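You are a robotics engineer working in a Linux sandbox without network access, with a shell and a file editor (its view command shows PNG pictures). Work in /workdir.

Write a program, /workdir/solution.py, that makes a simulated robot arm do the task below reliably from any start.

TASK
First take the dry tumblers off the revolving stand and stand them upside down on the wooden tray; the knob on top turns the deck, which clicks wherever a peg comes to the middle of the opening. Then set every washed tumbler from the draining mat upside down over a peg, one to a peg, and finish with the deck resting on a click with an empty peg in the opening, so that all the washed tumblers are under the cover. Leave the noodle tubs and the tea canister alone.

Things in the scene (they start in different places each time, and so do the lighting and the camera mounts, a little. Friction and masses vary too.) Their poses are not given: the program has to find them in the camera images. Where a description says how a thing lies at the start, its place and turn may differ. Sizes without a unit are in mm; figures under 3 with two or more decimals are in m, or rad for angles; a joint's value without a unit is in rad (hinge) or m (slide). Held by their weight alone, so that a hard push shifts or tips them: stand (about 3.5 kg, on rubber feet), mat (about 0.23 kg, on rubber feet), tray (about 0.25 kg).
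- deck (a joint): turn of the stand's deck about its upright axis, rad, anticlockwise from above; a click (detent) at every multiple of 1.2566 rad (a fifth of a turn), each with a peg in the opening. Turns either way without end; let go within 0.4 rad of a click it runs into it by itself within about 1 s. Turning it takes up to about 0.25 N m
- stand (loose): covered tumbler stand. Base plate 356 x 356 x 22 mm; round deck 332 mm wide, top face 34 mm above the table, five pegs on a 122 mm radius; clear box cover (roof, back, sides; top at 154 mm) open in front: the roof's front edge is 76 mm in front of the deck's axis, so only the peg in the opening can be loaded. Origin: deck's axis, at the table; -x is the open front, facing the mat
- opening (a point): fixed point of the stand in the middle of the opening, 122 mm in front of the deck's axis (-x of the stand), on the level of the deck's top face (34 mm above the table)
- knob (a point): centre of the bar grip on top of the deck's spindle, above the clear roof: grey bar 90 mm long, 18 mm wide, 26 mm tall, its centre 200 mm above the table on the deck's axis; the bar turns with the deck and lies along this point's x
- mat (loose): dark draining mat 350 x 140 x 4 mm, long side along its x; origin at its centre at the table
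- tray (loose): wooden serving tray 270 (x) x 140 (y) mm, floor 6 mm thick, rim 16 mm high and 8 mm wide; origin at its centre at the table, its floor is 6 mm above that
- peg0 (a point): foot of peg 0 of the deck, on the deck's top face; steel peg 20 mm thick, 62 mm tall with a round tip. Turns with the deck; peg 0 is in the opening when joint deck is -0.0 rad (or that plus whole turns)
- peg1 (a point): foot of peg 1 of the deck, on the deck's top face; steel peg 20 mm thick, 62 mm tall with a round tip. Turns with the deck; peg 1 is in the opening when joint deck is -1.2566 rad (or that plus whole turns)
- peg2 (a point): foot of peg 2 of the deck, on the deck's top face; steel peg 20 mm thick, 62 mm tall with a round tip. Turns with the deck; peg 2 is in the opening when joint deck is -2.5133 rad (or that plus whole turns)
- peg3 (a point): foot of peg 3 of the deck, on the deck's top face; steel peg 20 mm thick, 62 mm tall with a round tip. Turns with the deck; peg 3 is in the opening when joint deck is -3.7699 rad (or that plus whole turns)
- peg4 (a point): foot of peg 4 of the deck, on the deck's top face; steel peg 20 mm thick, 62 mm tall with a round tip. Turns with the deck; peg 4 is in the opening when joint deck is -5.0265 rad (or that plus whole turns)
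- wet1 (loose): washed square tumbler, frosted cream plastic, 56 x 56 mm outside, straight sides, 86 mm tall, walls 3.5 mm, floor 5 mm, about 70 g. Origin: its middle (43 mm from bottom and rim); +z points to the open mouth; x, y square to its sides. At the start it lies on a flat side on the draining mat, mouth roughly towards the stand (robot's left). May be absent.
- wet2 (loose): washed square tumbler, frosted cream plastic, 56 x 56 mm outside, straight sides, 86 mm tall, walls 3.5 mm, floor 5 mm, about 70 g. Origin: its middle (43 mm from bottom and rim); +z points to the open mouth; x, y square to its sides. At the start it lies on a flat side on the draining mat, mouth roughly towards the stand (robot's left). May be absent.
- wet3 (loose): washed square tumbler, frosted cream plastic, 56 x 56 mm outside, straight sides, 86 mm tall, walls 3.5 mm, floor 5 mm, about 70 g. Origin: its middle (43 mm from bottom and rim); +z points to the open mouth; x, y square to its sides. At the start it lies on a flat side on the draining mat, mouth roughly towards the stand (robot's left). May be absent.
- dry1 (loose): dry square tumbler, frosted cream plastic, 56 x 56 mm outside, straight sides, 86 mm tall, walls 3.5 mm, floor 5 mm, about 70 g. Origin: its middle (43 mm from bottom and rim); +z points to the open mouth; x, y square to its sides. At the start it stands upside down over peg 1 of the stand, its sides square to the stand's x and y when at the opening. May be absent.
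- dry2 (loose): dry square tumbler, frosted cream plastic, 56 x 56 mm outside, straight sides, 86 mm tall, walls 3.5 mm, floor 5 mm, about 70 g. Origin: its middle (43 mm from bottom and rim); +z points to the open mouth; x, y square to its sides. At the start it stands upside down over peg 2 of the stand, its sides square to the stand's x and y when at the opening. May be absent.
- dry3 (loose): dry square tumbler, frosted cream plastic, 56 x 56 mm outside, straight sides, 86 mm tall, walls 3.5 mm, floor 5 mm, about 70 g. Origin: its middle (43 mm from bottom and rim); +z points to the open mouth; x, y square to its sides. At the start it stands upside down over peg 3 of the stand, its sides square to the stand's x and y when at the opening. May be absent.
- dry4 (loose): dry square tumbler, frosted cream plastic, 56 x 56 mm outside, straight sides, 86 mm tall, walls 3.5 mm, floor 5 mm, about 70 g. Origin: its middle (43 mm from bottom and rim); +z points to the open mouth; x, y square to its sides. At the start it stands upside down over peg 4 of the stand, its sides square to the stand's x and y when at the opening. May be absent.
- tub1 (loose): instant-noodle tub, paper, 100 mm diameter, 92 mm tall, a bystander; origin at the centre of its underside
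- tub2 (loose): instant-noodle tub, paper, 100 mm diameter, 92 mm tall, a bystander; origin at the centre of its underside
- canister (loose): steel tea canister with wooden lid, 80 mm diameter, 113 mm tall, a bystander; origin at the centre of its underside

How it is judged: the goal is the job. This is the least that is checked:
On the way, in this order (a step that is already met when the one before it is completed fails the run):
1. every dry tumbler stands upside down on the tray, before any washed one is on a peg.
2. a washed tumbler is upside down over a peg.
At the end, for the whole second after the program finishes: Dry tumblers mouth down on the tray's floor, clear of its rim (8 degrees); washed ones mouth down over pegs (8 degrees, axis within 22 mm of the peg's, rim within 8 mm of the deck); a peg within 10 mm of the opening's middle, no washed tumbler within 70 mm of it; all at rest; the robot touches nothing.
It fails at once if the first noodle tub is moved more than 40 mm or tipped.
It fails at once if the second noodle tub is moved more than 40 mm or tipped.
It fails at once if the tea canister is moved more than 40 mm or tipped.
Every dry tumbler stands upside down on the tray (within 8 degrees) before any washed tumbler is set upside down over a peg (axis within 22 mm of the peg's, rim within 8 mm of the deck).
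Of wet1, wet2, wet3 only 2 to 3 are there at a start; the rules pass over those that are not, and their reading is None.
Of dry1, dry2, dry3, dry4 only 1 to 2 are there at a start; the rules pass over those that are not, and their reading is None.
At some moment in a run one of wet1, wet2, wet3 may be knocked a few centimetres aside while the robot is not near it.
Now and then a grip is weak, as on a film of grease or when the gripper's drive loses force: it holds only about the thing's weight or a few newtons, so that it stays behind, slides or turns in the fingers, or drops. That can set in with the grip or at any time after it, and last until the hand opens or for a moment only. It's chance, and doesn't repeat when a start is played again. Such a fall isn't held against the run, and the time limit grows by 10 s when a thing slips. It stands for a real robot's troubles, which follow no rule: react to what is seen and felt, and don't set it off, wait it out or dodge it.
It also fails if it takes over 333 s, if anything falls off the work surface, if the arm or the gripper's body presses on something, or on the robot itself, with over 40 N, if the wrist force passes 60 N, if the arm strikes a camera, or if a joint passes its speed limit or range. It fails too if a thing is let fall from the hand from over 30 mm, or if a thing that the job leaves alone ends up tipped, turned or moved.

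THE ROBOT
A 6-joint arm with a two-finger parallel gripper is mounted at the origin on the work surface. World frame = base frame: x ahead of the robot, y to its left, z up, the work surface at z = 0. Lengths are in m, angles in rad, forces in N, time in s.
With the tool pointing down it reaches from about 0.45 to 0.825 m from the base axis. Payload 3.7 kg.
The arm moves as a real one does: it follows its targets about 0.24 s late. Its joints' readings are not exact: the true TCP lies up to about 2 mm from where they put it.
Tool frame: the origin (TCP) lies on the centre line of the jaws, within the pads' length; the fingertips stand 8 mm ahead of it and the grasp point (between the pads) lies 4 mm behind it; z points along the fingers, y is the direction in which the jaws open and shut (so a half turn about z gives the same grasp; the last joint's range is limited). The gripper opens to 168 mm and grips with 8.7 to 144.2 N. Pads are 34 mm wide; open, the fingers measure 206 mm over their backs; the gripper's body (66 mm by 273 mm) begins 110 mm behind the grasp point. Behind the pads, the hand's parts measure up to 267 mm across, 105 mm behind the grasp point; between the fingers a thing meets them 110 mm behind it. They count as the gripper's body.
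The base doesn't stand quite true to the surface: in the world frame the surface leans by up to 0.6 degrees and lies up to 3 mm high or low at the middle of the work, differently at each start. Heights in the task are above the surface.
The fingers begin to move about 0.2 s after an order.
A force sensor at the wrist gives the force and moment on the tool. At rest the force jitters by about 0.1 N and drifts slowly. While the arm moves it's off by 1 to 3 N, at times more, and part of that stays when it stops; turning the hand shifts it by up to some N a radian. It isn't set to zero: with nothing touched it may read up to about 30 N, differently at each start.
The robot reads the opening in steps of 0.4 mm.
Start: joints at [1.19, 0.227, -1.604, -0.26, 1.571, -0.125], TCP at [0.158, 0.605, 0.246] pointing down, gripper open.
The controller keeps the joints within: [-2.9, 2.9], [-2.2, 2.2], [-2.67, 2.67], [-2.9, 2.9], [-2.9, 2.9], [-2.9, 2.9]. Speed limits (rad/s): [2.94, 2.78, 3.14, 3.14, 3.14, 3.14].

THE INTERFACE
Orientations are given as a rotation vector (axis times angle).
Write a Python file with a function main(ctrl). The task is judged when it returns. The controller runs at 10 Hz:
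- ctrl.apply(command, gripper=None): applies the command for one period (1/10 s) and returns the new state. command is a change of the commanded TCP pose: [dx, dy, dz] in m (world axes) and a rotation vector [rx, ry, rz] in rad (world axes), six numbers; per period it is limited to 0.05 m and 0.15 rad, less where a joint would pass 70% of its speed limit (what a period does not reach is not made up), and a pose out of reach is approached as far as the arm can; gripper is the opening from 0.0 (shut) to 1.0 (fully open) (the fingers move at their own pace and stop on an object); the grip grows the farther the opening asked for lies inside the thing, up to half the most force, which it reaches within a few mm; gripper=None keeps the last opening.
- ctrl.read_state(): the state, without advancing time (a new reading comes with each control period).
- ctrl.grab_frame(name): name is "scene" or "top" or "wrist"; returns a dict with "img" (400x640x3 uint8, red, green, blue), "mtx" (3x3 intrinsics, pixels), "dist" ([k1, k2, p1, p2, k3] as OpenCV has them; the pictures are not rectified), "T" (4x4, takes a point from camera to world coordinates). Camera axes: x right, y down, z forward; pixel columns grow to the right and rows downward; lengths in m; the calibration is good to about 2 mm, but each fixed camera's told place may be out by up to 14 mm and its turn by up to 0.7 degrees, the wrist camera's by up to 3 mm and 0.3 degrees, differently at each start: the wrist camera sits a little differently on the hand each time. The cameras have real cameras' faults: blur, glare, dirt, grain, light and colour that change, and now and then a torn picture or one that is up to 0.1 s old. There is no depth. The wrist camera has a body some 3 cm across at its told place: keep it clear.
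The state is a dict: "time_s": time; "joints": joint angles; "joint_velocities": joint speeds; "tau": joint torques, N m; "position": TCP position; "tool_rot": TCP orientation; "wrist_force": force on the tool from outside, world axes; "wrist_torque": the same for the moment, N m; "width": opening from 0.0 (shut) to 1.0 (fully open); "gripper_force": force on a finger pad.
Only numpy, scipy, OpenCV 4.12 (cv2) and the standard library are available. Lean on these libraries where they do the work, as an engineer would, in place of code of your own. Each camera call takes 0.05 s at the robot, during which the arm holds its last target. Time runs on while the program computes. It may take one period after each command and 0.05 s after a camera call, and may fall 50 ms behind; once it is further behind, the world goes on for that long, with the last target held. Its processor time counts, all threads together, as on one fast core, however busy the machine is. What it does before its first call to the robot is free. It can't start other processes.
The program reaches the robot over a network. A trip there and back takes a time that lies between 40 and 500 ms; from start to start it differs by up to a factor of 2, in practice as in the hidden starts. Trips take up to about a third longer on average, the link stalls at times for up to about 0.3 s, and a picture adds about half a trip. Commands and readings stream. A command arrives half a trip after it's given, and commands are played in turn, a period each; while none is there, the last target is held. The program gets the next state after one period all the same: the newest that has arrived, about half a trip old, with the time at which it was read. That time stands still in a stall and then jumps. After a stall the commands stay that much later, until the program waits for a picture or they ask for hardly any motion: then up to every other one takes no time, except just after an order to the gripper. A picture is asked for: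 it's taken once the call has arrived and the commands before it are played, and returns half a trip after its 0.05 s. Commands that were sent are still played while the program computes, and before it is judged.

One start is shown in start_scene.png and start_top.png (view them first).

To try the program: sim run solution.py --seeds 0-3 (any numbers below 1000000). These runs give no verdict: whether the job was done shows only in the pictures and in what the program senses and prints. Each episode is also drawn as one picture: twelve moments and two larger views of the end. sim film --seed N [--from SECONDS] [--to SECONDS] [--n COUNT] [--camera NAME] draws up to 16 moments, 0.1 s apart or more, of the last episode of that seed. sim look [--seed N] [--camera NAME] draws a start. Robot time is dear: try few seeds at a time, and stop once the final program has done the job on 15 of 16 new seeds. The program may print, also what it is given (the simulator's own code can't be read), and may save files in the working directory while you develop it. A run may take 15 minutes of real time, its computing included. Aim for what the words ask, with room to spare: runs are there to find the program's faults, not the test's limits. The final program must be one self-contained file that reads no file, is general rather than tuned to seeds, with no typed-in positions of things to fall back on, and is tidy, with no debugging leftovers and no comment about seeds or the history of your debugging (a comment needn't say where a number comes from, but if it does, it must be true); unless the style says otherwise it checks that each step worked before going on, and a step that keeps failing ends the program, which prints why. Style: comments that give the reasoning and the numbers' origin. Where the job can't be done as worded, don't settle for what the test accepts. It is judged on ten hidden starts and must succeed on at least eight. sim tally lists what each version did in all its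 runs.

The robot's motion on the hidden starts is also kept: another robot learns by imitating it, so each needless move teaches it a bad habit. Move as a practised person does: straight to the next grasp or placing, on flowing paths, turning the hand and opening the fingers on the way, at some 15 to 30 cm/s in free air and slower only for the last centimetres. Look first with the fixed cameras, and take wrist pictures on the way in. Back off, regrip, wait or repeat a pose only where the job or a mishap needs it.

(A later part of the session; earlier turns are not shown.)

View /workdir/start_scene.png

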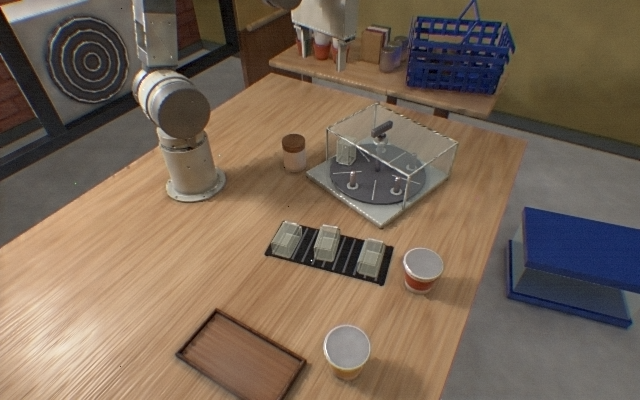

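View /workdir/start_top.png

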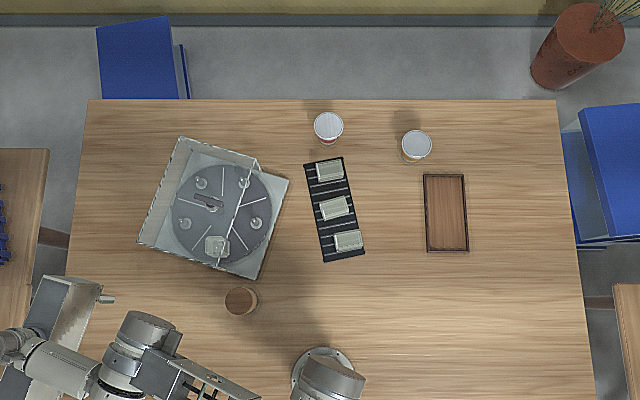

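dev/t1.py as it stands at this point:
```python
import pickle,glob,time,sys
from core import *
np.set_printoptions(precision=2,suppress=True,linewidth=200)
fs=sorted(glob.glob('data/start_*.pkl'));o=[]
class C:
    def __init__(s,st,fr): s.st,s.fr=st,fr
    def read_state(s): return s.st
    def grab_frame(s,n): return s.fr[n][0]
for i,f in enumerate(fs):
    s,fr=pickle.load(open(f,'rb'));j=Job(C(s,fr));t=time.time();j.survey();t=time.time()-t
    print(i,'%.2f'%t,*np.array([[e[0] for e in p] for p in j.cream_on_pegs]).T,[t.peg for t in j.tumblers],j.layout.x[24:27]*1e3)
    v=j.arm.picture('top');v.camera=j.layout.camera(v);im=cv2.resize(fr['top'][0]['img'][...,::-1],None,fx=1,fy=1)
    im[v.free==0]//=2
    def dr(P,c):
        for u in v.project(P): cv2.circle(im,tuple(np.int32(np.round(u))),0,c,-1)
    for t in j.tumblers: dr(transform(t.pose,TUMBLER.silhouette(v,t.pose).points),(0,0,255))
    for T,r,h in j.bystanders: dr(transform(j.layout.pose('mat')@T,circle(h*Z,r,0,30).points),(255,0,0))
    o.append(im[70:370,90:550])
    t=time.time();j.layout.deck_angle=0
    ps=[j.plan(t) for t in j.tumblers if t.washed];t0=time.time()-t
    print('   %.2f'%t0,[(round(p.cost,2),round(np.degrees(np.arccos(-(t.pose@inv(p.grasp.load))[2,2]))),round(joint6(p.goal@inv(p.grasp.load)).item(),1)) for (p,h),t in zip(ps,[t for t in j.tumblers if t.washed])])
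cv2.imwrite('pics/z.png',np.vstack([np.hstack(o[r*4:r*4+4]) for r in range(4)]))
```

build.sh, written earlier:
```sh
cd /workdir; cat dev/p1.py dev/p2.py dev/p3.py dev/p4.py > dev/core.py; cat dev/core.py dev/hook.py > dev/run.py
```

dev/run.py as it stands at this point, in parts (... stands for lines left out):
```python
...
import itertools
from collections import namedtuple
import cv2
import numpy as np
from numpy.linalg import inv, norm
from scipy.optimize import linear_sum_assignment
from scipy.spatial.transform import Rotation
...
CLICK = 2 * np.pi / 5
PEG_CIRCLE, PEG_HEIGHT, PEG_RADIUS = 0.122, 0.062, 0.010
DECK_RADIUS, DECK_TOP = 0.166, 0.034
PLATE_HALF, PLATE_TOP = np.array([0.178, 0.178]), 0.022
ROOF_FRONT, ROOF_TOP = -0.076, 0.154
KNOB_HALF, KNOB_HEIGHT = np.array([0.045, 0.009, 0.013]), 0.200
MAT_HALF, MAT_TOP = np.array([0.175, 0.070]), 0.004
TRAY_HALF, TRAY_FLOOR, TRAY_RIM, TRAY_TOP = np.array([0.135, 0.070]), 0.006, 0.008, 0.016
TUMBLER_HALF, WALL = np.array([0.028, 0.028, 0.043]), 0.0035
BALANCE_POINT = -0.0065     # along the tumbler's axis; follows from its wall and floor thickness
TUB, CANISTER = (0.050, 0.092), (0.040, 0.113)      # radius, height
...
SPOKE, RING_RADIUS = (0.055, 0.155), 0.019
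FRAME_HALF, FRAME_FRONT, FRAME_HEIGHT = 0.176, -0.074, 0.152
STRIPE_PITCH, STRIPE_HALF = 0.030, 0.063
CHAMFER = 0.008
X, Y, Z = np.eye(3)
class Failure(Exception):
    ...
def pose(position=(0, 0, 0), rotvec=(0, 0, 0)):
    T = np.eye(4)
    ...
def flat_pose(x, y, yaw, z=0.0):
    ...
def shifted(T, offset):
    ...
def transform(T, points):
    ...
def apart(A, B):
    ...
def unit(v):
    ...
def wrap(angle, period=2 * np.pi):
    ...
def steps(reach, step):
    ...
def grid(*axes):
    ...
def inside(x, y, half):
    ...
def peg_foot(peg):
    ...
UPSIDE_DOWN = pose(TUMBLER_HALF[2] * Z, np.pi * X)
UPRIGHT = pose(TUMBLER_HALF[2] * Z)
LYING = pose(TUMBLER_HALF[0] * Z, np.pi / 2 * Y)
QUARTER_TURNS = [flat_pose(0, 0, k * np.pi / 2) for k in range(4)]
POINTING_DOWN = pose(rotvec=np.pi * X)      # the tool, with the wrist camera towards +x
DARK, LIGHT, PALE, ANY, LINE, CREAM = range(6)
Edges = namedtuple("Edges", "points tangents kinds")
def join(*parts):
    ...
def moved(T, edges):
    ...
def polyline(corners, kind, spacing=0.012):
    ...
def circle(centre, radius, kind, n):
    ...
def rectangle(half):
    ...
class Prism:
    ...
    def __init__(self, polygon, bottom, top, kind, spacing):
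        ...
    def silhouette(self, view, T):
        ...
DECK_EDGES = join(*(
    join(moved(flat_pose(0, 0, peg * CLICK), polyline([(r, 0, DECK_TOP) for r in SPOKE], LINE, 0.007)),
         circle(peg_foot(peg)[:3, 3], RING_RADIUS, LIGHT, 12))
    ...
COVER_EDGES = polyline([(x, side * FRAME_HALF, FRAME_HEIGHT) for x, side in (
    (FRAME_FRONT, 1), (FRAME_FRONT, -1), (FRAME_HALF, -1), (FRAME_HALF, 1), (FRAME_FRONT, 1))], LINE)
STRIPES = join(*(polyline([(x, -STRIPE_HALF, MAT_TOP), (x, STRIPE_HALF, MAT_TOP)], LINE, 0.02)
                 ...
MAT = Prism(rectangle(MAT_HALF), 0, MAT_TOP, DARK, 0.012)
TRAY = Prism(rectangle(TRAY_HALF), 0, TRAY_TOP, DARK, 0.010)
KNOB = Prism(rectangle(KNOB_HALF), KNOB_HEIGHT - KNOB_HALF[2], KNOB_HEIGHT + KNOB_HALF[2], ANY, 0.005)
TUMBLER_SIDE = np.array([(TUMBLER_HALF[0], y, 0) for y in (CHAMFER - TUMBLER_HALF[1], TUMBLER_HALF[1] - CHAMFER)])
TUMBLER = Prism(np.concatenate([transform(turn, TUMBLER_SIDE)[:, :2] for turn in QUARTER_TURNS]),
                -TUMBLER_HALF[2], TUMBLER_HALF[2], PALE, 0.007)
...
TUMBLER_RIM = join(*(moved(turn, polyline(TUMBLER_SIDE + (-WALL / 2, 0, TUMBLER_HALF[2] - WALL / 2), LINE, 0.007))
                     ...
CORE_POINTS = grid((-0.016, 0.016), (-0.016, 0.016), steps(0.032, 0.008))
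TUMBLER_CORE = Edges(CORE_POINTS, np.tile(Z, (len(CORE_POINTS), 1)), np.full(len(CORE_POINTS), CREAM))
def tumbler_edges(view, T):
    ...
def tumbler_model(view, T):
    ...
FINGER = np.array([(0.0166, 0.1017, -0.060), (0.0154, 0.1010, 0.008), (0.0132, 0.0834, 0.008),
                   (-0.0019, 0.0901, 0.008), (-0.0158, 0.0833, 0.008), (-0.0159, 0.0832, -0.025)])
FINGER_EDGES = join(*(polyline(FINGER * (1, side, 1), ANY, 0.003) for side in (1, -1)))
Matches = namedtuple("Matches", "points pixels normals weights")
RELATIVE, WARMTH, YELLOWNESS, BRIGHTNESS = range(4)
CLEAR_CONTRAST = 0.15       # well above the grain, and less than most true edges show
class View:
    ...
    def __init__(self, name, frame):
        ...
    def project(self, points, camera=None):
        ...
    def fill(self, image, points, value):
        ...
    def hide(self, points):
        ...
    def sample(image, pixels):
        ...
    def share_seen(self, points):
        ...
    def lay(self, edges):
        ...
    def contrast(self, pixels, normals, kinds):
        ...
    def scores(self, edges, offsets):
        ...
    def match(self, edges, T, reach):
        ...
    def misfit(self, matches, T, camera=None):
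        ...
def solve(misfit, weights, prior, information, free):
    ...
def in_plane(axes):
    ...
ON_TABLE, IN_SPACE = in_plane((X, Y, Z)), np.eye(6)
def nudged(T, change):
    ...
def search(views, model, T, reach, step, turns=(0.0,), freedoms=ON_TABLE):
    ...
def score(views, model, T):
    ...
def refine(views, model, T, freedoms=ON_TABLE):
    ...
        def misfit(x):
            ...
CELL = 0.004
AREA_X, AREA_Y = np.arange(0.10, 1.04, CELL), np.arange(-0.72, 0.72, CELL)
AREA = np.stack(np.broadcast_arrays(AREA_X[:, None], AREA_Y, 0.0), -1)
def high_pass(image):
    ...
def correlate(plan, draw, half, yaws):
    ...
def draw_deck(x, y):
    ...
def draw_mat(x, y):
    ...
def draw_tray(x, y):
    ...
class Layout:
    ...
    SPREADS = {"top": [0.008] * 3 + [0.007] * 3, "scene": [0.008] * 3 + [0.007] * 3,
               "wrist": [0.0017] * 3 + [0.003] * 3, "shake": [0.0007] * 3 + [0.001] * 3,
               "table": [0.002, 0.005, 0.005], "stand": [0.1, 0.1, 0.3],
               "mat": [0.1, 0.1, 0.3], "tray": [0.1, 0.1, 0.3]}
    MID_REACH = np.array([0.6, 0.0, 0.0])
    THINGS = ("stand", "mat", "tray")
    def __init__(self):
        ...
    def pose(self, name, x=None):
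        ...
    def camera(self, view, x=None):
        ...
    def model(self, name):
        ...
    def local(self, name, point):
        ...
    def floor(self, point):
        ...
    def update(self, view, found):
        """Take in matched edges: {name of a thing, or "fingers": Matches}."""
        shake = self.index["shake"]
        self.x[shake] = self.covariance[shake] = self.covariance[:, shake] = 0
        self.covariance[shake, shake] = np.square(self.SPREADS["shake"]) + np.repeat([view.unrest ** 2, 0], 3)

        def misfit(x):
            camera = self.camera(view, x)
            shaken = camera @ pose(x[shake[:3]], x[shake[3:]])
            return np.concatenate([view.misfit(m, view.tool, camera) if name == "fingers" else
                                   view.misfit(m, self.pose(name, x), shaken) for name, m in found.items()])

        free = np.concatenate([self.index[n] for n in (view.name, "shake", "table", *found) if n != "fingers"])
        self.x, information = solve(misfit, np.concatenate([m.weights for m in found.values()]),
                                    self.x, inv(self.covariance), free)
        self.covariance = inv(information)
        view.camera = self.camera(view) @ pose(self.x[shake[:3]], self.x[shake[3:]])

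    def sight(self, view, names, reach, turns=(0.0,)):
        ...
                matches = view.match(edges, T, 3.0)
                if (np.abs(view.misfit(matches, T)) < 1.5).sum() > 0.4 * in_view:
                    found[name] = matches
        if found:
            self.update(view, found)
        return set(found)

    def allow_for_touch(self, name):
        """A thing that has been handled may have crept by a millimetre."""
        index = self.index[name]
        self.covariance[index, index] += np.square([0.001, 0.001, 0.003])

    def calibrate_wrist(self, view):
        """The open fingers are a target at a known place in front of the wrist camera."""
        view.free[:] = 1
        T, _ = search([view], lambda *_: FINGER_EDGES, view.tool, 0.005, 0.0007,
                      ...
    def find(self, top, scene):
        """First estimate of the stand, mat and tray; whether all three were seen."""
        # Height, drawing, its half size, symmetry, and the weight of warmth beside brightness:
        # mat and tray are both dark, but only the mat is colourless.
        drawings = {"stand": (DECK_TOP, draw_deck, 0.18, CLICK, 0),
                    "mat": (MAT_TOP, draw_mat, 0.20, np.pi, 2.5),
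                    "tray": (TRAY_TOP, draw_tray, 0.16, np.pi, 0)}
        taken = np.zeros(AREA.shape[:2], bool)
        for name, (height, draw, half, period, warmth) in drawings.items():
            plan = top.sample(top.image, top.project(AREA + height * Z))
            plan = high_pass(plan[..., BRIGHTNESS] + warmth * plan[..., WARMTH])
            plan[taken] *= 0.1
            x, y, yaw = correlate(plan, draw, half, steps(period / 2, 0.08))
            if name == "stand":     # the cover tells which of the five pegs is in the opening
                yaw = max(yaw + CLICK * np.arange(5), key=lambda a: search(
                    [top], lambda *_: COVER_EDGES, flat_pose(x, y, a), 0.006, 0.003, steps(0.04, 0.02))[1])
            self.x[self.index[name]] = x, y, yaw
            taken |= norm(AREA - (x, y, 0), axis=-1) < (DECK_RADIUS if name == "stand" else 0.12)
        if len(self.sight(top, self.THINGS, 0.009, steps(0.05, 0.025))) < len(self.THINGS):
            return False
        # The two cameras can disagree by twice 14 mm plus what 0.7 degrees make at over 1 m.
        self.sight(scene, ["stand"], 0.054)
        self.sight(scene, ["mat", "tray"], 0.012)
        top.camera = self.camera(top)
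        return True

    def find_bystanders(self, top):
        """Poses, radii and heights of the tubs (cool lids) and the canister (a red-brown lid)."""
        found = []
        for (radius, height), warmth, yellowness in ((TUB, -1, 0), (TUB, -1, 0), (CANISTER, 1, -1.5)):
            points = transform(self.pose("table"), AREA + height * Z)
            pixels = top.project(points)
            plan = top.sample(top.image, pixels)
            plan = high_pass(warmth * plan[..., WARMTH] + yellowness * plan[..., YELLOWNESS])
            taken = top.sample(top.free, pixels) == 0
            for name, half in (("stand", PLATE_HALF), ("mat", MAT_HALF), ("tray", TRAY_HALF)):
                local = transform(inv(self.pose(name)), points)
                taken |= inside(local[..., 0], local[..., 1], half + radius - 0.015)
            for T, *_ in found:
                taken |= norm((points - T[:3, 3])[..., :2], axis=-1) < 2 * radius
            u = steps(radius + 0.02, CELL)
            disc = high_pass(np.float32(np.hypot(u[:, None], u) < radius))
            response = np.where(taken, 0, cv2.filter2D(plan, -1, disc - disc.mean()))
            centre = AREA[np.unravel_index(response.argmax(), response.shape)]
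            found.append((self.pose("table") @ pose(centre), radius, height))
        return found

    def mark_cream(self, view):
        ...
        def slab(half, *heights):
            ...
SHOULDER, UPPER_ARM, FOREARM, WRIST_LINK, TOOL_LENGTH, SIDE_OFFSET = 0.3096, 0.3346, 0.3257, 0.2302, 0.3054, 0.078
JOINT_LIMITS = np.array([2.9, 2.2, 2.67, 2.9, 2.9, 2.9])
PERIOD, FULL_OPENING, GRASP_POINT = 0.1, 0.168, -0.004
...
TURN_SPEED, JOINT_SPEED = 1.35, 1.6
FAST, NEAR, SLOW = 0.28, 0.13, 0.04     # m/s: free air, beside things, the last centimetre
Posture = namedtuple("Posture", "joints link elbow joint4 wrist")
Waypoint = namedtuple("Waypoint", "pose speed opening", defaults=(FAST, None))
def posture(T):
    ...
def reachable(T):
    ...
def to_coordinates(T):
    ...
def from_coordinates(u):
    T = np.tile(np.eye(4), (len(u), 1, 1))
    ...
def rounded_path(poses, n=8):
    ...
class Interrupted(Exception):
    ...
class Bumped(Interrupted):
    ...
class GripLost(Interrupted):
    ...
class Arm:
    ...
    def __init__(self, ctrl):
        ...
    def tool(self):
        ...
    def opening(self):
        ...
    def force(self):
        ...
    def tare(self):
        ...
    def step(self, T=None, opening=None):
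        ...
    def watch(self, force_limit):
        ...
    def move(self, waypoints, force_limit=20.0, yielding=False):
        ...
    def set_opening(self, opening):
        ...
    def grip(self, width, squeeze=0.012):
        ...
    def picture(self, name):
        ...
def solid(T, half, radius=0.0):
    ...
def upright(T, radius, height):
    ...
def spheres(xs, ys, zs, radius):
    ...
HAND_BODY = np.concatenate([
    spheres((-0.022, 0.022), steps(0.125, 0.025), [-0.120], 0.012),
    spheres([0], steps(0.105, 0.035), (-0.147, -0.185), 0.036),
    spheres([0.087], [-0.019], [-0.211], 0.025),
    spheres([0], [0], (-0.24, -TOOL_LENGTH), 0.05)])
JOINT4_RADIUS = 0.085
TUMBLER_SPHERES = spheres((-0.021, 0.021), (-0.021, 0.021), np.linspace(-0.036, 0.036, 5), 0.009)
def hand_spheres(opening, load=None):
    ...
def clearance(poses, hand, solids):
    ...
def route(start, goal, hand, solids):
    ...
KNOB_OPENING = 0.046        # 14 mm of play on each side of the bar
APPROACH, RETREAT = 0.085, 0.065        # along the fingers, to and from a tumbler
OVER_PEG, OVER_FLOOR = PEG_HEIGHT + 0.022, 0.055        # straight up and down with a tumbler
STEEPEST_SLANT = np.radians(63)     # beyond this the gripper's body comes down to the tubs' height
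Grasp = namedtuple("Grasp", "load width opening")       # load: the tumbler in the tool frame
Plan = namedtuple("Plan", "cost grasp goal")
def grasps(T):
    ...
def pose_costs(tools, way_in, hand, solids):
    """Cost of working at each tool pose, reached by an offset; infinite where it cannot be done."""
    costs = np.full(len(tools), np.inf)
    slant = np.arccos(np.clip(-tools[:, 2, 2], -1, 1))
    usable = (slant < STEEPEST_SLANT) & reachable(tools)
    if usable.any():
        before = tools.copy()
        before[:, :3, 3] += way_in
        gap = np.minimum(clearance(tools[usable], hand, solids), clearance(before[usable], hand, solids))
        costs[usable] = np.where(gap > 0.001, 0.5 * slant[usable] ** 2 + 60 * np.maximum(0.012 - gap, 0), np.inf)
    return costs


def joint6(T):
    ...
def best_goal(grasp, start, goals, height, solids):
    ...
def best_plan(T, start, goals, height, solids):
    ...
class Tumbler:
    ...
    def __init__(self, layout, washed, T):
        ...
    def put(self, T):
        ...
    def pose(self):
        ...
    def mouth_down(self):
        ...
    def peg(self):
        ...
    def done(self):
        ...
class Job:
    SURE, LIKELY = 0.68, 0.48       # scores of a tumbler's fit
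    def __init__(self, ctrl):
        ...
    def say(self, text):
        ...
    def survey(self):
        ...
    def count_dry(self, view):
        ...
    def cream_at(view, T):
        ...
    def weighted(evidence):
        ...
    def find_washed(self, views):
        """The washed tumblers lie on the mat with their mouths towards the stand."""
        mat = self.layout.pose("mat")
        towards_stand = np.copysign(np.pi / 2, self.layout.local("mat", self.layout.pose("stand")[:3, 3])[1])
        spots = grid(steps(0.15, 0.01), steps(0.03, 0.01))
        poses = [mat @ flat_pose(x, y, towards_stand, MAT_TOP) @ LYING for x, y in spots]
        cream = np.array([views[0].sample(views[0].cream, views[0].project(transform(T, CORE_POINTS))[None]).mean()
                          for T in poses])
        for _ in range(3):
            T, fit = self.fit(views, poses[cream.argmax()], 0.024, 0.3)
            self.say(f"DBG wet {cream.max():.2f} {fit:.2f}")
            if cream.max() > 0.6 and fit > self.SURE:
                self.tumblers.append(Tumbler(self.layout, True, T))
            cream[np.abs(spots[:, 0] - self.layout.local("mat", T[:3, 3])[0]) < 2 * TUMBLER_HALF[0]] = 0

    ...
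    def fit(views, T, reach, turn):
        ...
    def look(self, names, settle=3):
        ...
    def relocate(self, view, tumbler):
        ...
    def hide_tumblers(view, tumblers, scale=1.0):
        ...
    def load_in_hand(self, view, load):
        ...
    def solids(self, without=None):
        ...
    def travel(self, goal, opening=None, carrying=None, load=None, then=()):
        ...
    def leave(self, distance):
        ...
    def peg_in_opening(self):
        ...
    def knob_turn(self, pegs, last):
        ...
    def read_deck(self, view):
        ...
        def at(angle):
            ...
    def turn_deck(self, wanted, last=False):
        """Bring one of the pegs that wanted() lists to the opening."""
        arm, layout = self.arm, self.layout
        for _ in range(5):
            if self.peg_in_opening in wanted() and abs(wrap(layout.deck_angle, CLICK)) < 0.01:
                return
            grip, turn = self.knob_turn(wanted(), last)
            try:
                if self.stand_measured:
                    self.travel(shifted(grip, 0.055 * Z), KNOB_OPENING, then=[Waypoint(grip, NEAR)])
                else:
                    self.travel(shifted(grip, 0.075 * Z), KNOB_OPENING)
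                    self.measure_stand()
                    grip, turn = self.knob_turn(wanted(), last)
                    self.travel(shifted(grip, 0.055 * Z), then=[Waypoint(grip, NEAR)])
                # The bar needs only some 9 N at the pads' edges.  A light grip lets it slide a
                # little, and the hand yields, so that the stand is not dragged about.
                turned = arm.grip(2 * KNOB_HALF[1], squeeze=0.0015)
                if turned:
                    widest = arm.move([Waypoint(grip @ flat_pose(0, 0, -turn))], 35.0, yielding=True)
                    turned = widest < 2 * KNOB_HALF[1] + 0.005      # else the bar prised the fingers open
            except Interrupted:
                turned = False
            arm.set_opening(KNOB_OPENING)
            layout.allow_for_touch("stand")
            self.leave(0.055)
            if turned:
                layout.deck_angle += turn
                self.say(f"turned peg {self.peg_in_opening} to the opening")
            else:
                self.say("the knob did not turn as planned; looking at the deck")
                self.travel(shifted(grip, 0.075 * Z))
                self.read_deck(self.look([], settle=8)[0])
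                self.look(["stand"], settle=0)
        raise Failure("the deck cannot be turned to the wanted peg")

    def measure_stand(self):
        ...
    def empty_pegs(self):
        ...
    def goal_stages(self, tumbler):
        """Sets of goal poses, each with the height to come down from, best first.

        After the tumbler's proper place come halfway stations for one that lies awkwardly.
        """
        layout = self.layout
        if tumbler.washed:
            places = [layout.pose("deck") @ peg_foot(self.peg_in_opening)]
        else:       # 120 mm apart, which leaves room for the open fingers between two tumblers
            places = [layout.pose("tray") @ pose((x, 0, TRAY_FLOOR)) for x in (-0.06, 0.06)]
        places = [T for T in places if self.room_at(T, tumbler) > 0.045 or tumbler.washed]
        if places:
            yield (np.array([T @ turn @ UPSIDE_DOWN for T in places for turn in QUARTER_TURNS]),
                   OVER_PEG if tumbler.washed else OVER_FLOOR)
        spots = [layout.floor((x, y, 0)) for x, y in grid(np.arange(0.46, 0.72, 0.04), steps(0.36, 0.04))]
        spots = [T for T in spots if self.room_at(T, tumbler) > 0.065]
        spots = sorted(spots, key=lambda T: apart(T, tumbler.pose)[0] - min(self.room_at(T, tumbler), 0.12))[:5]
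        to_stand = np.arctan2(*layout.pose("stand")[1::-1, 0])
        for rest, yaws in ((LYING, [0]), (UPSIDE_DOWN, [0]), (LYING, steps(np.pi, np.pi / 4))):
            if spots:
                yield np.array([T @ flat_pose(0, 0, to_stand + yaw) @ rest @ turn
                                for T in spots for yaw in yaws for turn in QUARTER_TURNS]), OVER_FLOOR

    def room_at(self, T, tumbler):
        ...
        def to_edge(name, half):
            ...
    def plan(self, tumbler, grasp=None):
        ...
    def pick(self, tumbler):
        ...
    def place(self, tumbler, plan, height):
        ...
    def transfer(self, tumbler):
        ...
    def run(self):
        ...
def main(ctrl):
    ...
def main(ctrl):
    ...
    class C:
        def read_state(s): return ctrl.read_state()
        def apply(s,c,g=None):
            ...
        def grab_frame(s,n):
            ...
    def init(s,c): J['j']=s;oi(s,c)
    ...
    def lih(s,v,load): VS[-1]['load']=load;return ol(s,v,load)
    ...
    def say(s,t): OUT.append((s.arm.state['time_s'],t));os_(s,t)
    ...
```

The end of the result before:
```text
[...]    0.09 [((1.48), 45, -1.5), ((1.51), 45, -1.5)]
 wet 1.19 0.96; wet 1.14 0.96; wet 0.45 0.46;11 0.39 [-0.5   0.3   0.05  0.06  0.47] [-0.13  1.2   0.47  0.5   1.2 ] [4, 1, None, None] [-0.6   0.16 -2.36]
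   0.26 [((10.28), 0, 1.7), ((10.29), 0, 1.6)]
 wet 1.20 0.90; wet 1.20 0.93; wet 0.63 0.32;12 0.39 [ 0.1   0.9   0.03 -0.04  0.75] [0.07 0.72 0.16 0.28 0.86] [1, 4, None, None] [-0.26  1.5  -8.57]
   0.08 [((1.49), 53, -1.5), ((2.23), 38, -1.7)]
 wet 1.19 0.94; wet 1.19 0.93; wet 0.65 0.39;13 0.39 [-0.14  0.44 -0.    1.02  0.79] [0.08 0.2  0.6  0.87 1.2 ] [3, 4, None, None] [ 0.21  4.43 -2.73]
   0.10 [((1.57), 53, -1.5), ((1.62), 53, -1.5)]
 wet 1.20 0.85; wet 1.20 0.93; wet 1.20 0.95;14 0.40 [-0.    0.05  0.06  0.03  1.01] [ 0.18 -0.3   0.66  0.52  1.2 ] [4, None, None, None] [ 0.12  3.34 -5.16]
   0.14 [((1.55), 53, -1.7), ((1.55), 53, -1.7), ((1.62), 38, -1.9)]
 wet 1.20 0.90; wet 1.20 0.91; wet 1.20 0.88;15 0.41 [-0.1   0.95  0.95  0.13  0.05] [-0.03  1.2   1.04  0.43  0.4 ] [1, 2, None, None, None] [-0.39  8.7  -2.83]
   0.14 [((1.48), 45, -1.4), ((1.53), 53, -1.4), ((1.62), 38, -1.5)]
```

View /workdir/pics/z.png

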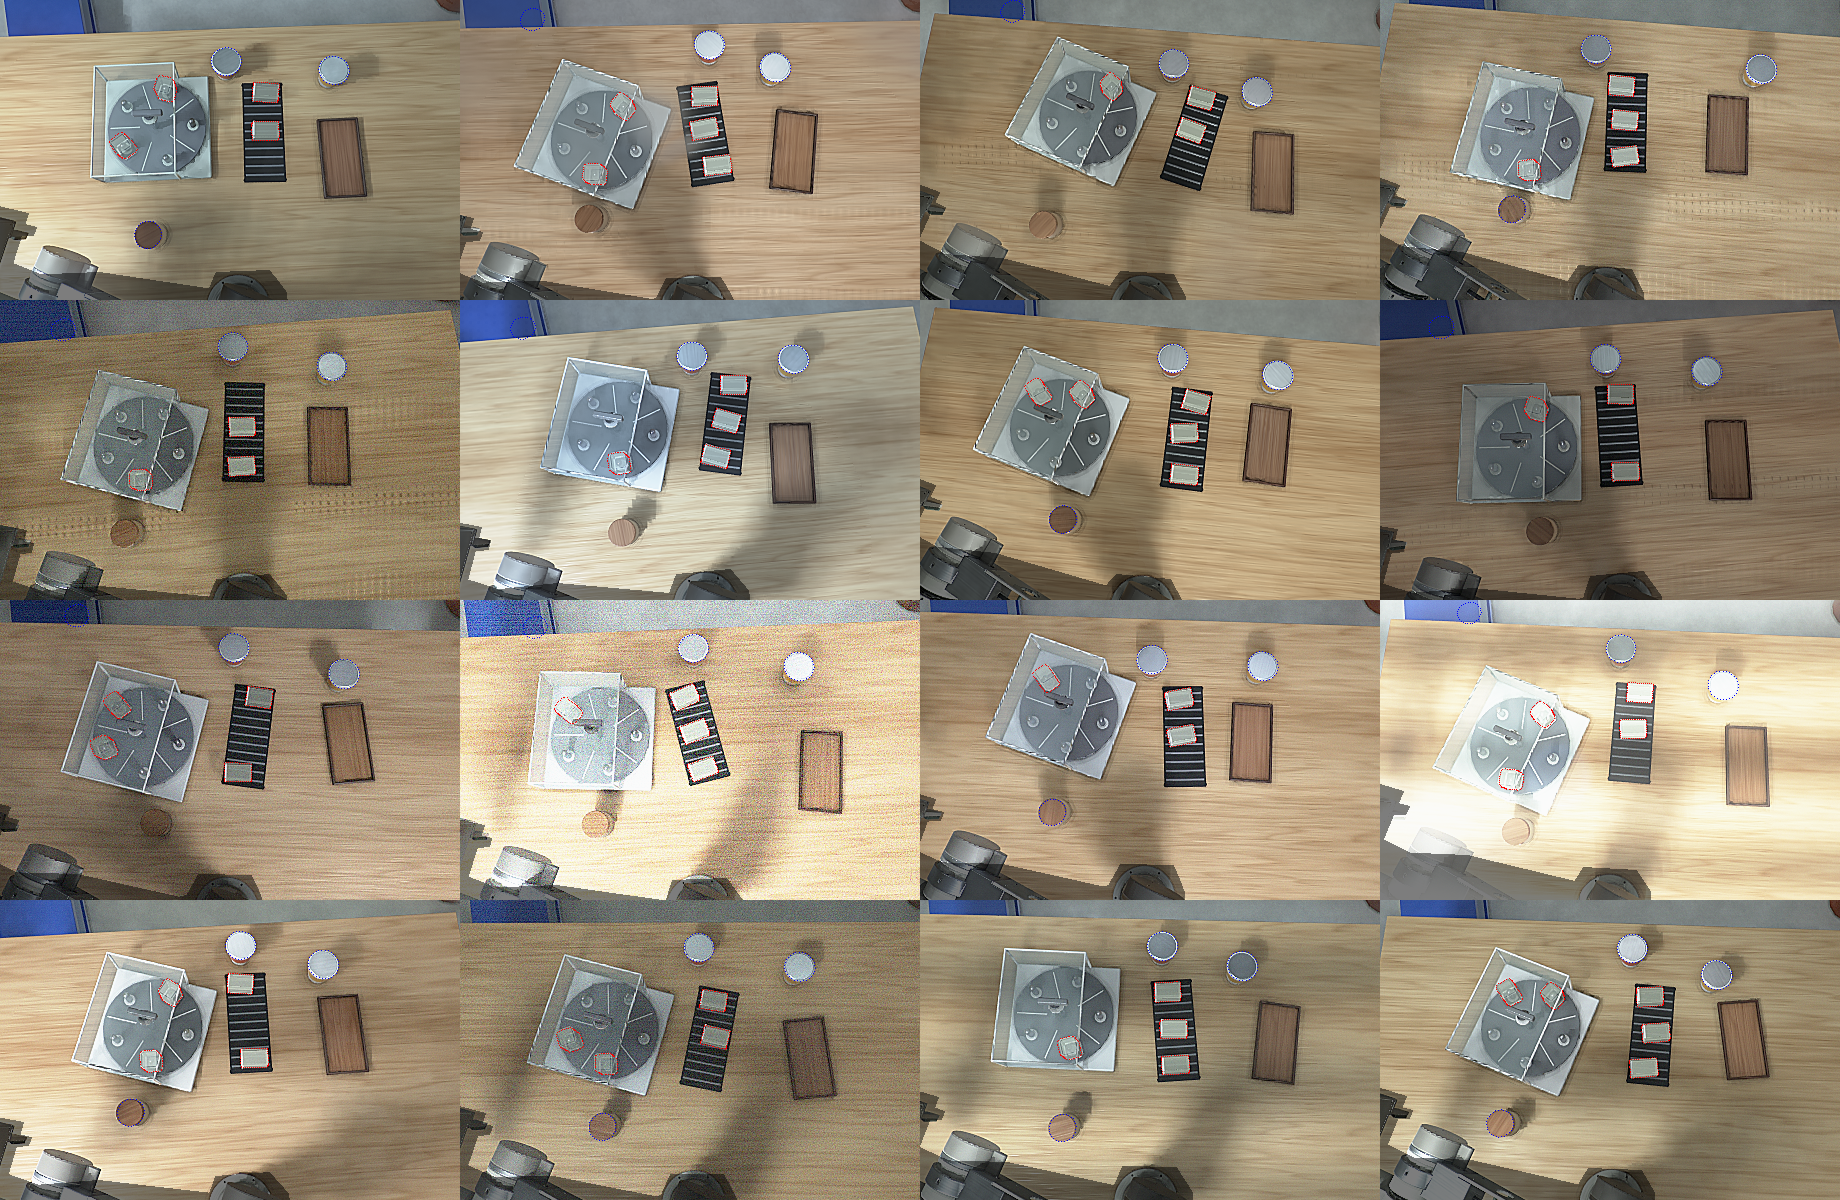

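```bash
cd /workdir; cat > dev/ed.py <<'E'
def sub(f,*pairs):
    p='/workdir/dev/%s.py'%f;s=open(p).read()
    for a,b in zip(pairs[::2],pairs[1::2]):
        assert s.count(a)==1,(s.count(a),a)
        s=s.replace(a,b)
    open(p,'w').write(s)
E
cd dev; python3 - <<'E'
from ed import sub
sub('p2','''            taken = top.sample(top.free, pixels) == 0
''','''            taken = (top.sample(top.free, pixels) == 0) | (norm(AREA, axis=-1) > 0.98)    # beyond the hand
''','''        free = np.concatenate([self.index[n] for n in (view.name, "shake", "table", *found) if n != "fingers"])
''','''        # The fixed cameras are too far off to tell the table's height from the size of things.
        names = [view.name, "shake", *found] + ["table"] * (view.name == "wrist")
        free = np.concatenate([self.index[name] for name in names if name != "fingers"])
''','''        top.camera = self.camera(top)
        return True''','''        top.camera = self.camera(top)
        for name in self.THINGS:
            self.loosen(name, 0.002)
        return True''','''    def allow_for_touch(self, name):
        """A thing that has been handled may have crept by a millimetre."""
        index = self.index[name]
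        self.covariance[index, index] += np.square([0.001, 0.001, 0.003])''','''    def loosen(self, name, distance):
        """Allow for a thing's edges being off by a further distance."""
        index = self.index[name]
        self.covariance[index, index] += np.square([distance, distance, distance / PLATE_HALF[0]])''')
sub('p3','> 0.19))','> 0.175))')
sub('p4','layout.allow_for_touch("stand")','layout.loosen("stand", 0.001)       # it may have crept',
'0.5 * slant[usable] ** 2','1.5 * slant[usable] ** 2',
'''        if places:
            yield (np.array([T @ turn @ UPSIDE_DOWN for T in places for turn in QUARTER_TURNS]),
                   OVER_PEG if tumbler.washed else OVER_FLOOR)
''','''        # Square to the stand or tray if the arm can do that, otherwise a little askew.
        for skews in ([0], [-0.2, 0.2], [-0.4, 0.4, -0.6, 0.6]) if places else ():
            yield (np.array([T @ flat_pose(0, 0, skew) @ turn @ UPSIDE_DOWN
                             for T in places for skew in skews for turn in QUARTER_TURNS]),
                   OVER_PEG if tumbler.washed else OVER_FLOOR)
''','''            self.say(f"DBG wet {cream.max():.2f} {fit:.2f}")\n''','')
E
cd ..; sh dev/build.sh; export OMP_NUM_THREADS=1; python3 dev/t1.py | sed 's/np.float64//g' | grep '^  ';  sim run dev/run.py --seeds 0-2
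```

```text
   0.09 [((2.81), 45, -2.0), ((2.95), 38, -2.1)]
   0.15 [((2.69), 45, -1.4), ((2.7), 45, -1.4), ((3.58), 45, 1.7)]
   0.08 [((2.81), 45, -1.6), ((2.93), 38, -1.6)]
   0.15 [((2.68), 45, -1.8), ((2.78), 45, -1.8), ((2.88), 45, -1.8)]
   0.10 [((2.69), 45, -1.5), ((2.76), 45, -1.5)]
   0.14 [((2.79), 45, -1.7), ((2.87), 45, -1.7), ((2.94), 38, -1.8)]
   0.16 [((2.75), 45, -1.5), ((2.75), 45, -1.5), ((2.92), 45, -1.5)]
   0.09 [((2.76), 45, -1.9), ((3.1), 45, -1.9)]
   0.10 [((2.71), 45, -1.7), ((2.9), 45, -1.7)]
   0.22 [((30.27), 0, 1.3), ((2.69), 45, -1.8), ((2.93), 30, -2.0)]
   0.09 [((2.7), 45, -1.5), ((2.79), 38, -1.6)]
   0.19 [((13.86), 60, 1.7), ((12.95), 60, -1.5)]
   0.08 [((2.72), 45, -1.6), ((3.43), 38, -1.7)]
   0.10 [((2.81), 45, -1.6), ((2.86), 45, -1.6)]
   0.15 [((2.78), 45, -1.8), ((2.78), 45, -1.8), ((2.87), 38, -2.0)]
   0.15 [((2.69), 45, -1.4), ((2.75), 45, -1.4), ((2.86), 38, -1.5)]
seed 0: ran (15.45 s, 0.42 s of it while the program computed)
  peaks (forces smoothed over 0.04 s; joint_speed as a share of its limit): {'wrist_N': 37.7, 'joint_speed': 0.5}
  printed:
      0.3 s  3 washed tumblers on the mat
      3.4 s  DBG [[-0.03999999910593033, 0.75, 0.029999999329447746, -0.05000000074505806, 0.6899999976158142], [-0.20000000298023224, 1.2000000476837158, 0.20000000298023224, 0.550000011920929, 1.2000000476837158], [-0.029999999329447746, 0.3400000035762787, -0.0, -0.05999999865889549, 0.28999999165534973]]
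      6.7 s  the knob did not turn as planned; looking at the deck
     12.0 s  turned peg 1 to the opening
     14.1 s  DBG relocate 0.27 [0.003 0.036]
     14.1 s  the tumbler is not where it should be
     14.1 s  giving up: no recovery
    tag 957427007
seed 1: ran (38.88 s, 1.14 s of it while the program computed)
  peaks (forces smoothed over 0.04 s; joint_speed as a share of its limit): {'wrist_N': 18.37, 'joint_speed': 0.5}
  printed:
      0.4 s  2 washed tumblers on the mat
      3.7 s  DBG [[0.019999999552965164, 1.0800000429153442, 0.25, 1.159999966621399, -0.009999999776482582], [-0.05999999865889549, 1.190000057220459, 0.5299999713897705, 1.0, -0.009999999776482582], [1.2000000476837158, 1.2000000476837158, 0.12999999523162842, 1.1200000047683716, 0.38999998569488525]]
      7.0 s  turned peg 1 to the opening
      9.2 s  DBG relocate 0.69 [0.004 0.025]
     14.1 s  DBG hand 0.56 0.56 [0.002 0.077]
     15.9 s  DBG relocate 0.73 [0.002 0.019]
     15.9 s  a dry tumbler is on the tray
     23.2 s  turned peg 3 to the opening
     25.2 s  DBG relocate 0.69 [0.002 0.058]
     30.3 s  DBG hand 0.58 0.61 [0.003 0.099]
     32.1 s  DBG relocate 0.74 [0.003 0.031]
     32.1 s  a dry tumbler is on the tray
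     34.8 s  DBG relocate 0.68 [0.004 0.035]
     34.8 s  DBG relocate 0.70 [0.004 0.012]
     37.5 s  the tumbler slipped out of the fingers
     37.5 s  giving up: no recovery
    tag 957450150
seed 2: ran (40.13 s, 1.57 s of it while the program computed)
  peaks (forces smoothed over 0.04 s; joint_speed as a share of its limit): {'wrist_N': 13.15, 'joint_speed': 0.52}
  printed:
      0.5 s  2 washed tumblers on the mat
      4.1 s  DBG [[0.3700000047683716, 0.12999999523162842, 0.07999999821186066, -0.009999999776482582, 0.7300000190734863], [-0.009999999776482582, 0.15000000596046448, 0.17000000178813934, 0.47999998927116394, 1.2000000476837158], [-0.15000000596046448, 0.12999999523162842, 0.11999999731779099, 0.11999999731779099, 0.46000000834465027]]
      7.6 s  turned peg 4 to the opening
      9.8 s  DBG relocate 0.61 [0.004 0.018]
     14.6 s  DBG hand 0.60 0.60 [0.004 0.004]
     16.5 s  DBG relocate 0.67 [0.001 0.005]
     16.5 s  a dry tumbler is on the tray
     19.3 s  DBG relocate 0.64 [0.002 0.009]
     19.3 s  DBG relocate 0.60 [0.001 0.004]
     24.7 s  DBG hand 0.33 0.42 [0.047 0.595]
     27.0 s  DBG relocate 0.64 [0.003 0.028]
     27.0 s  a washed tumbler is over its peg
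     32.6 s  turned peg 0 to the opening
     35.9 s  DBG relocate 0.59 [0.    0.006]
     38.7 s  the tumbler slipped out of the fingers
     38.7 s  giving up: no recovery
    tag 957399114
seed 0 drawn, picture: /workdir/pics/film_21_0.png
seed 1 drawn, picture: /workdir/pics/film_21_1.png
seed 2 drawn, picture: /workdir/pics/film_21_2.png
3 run
```

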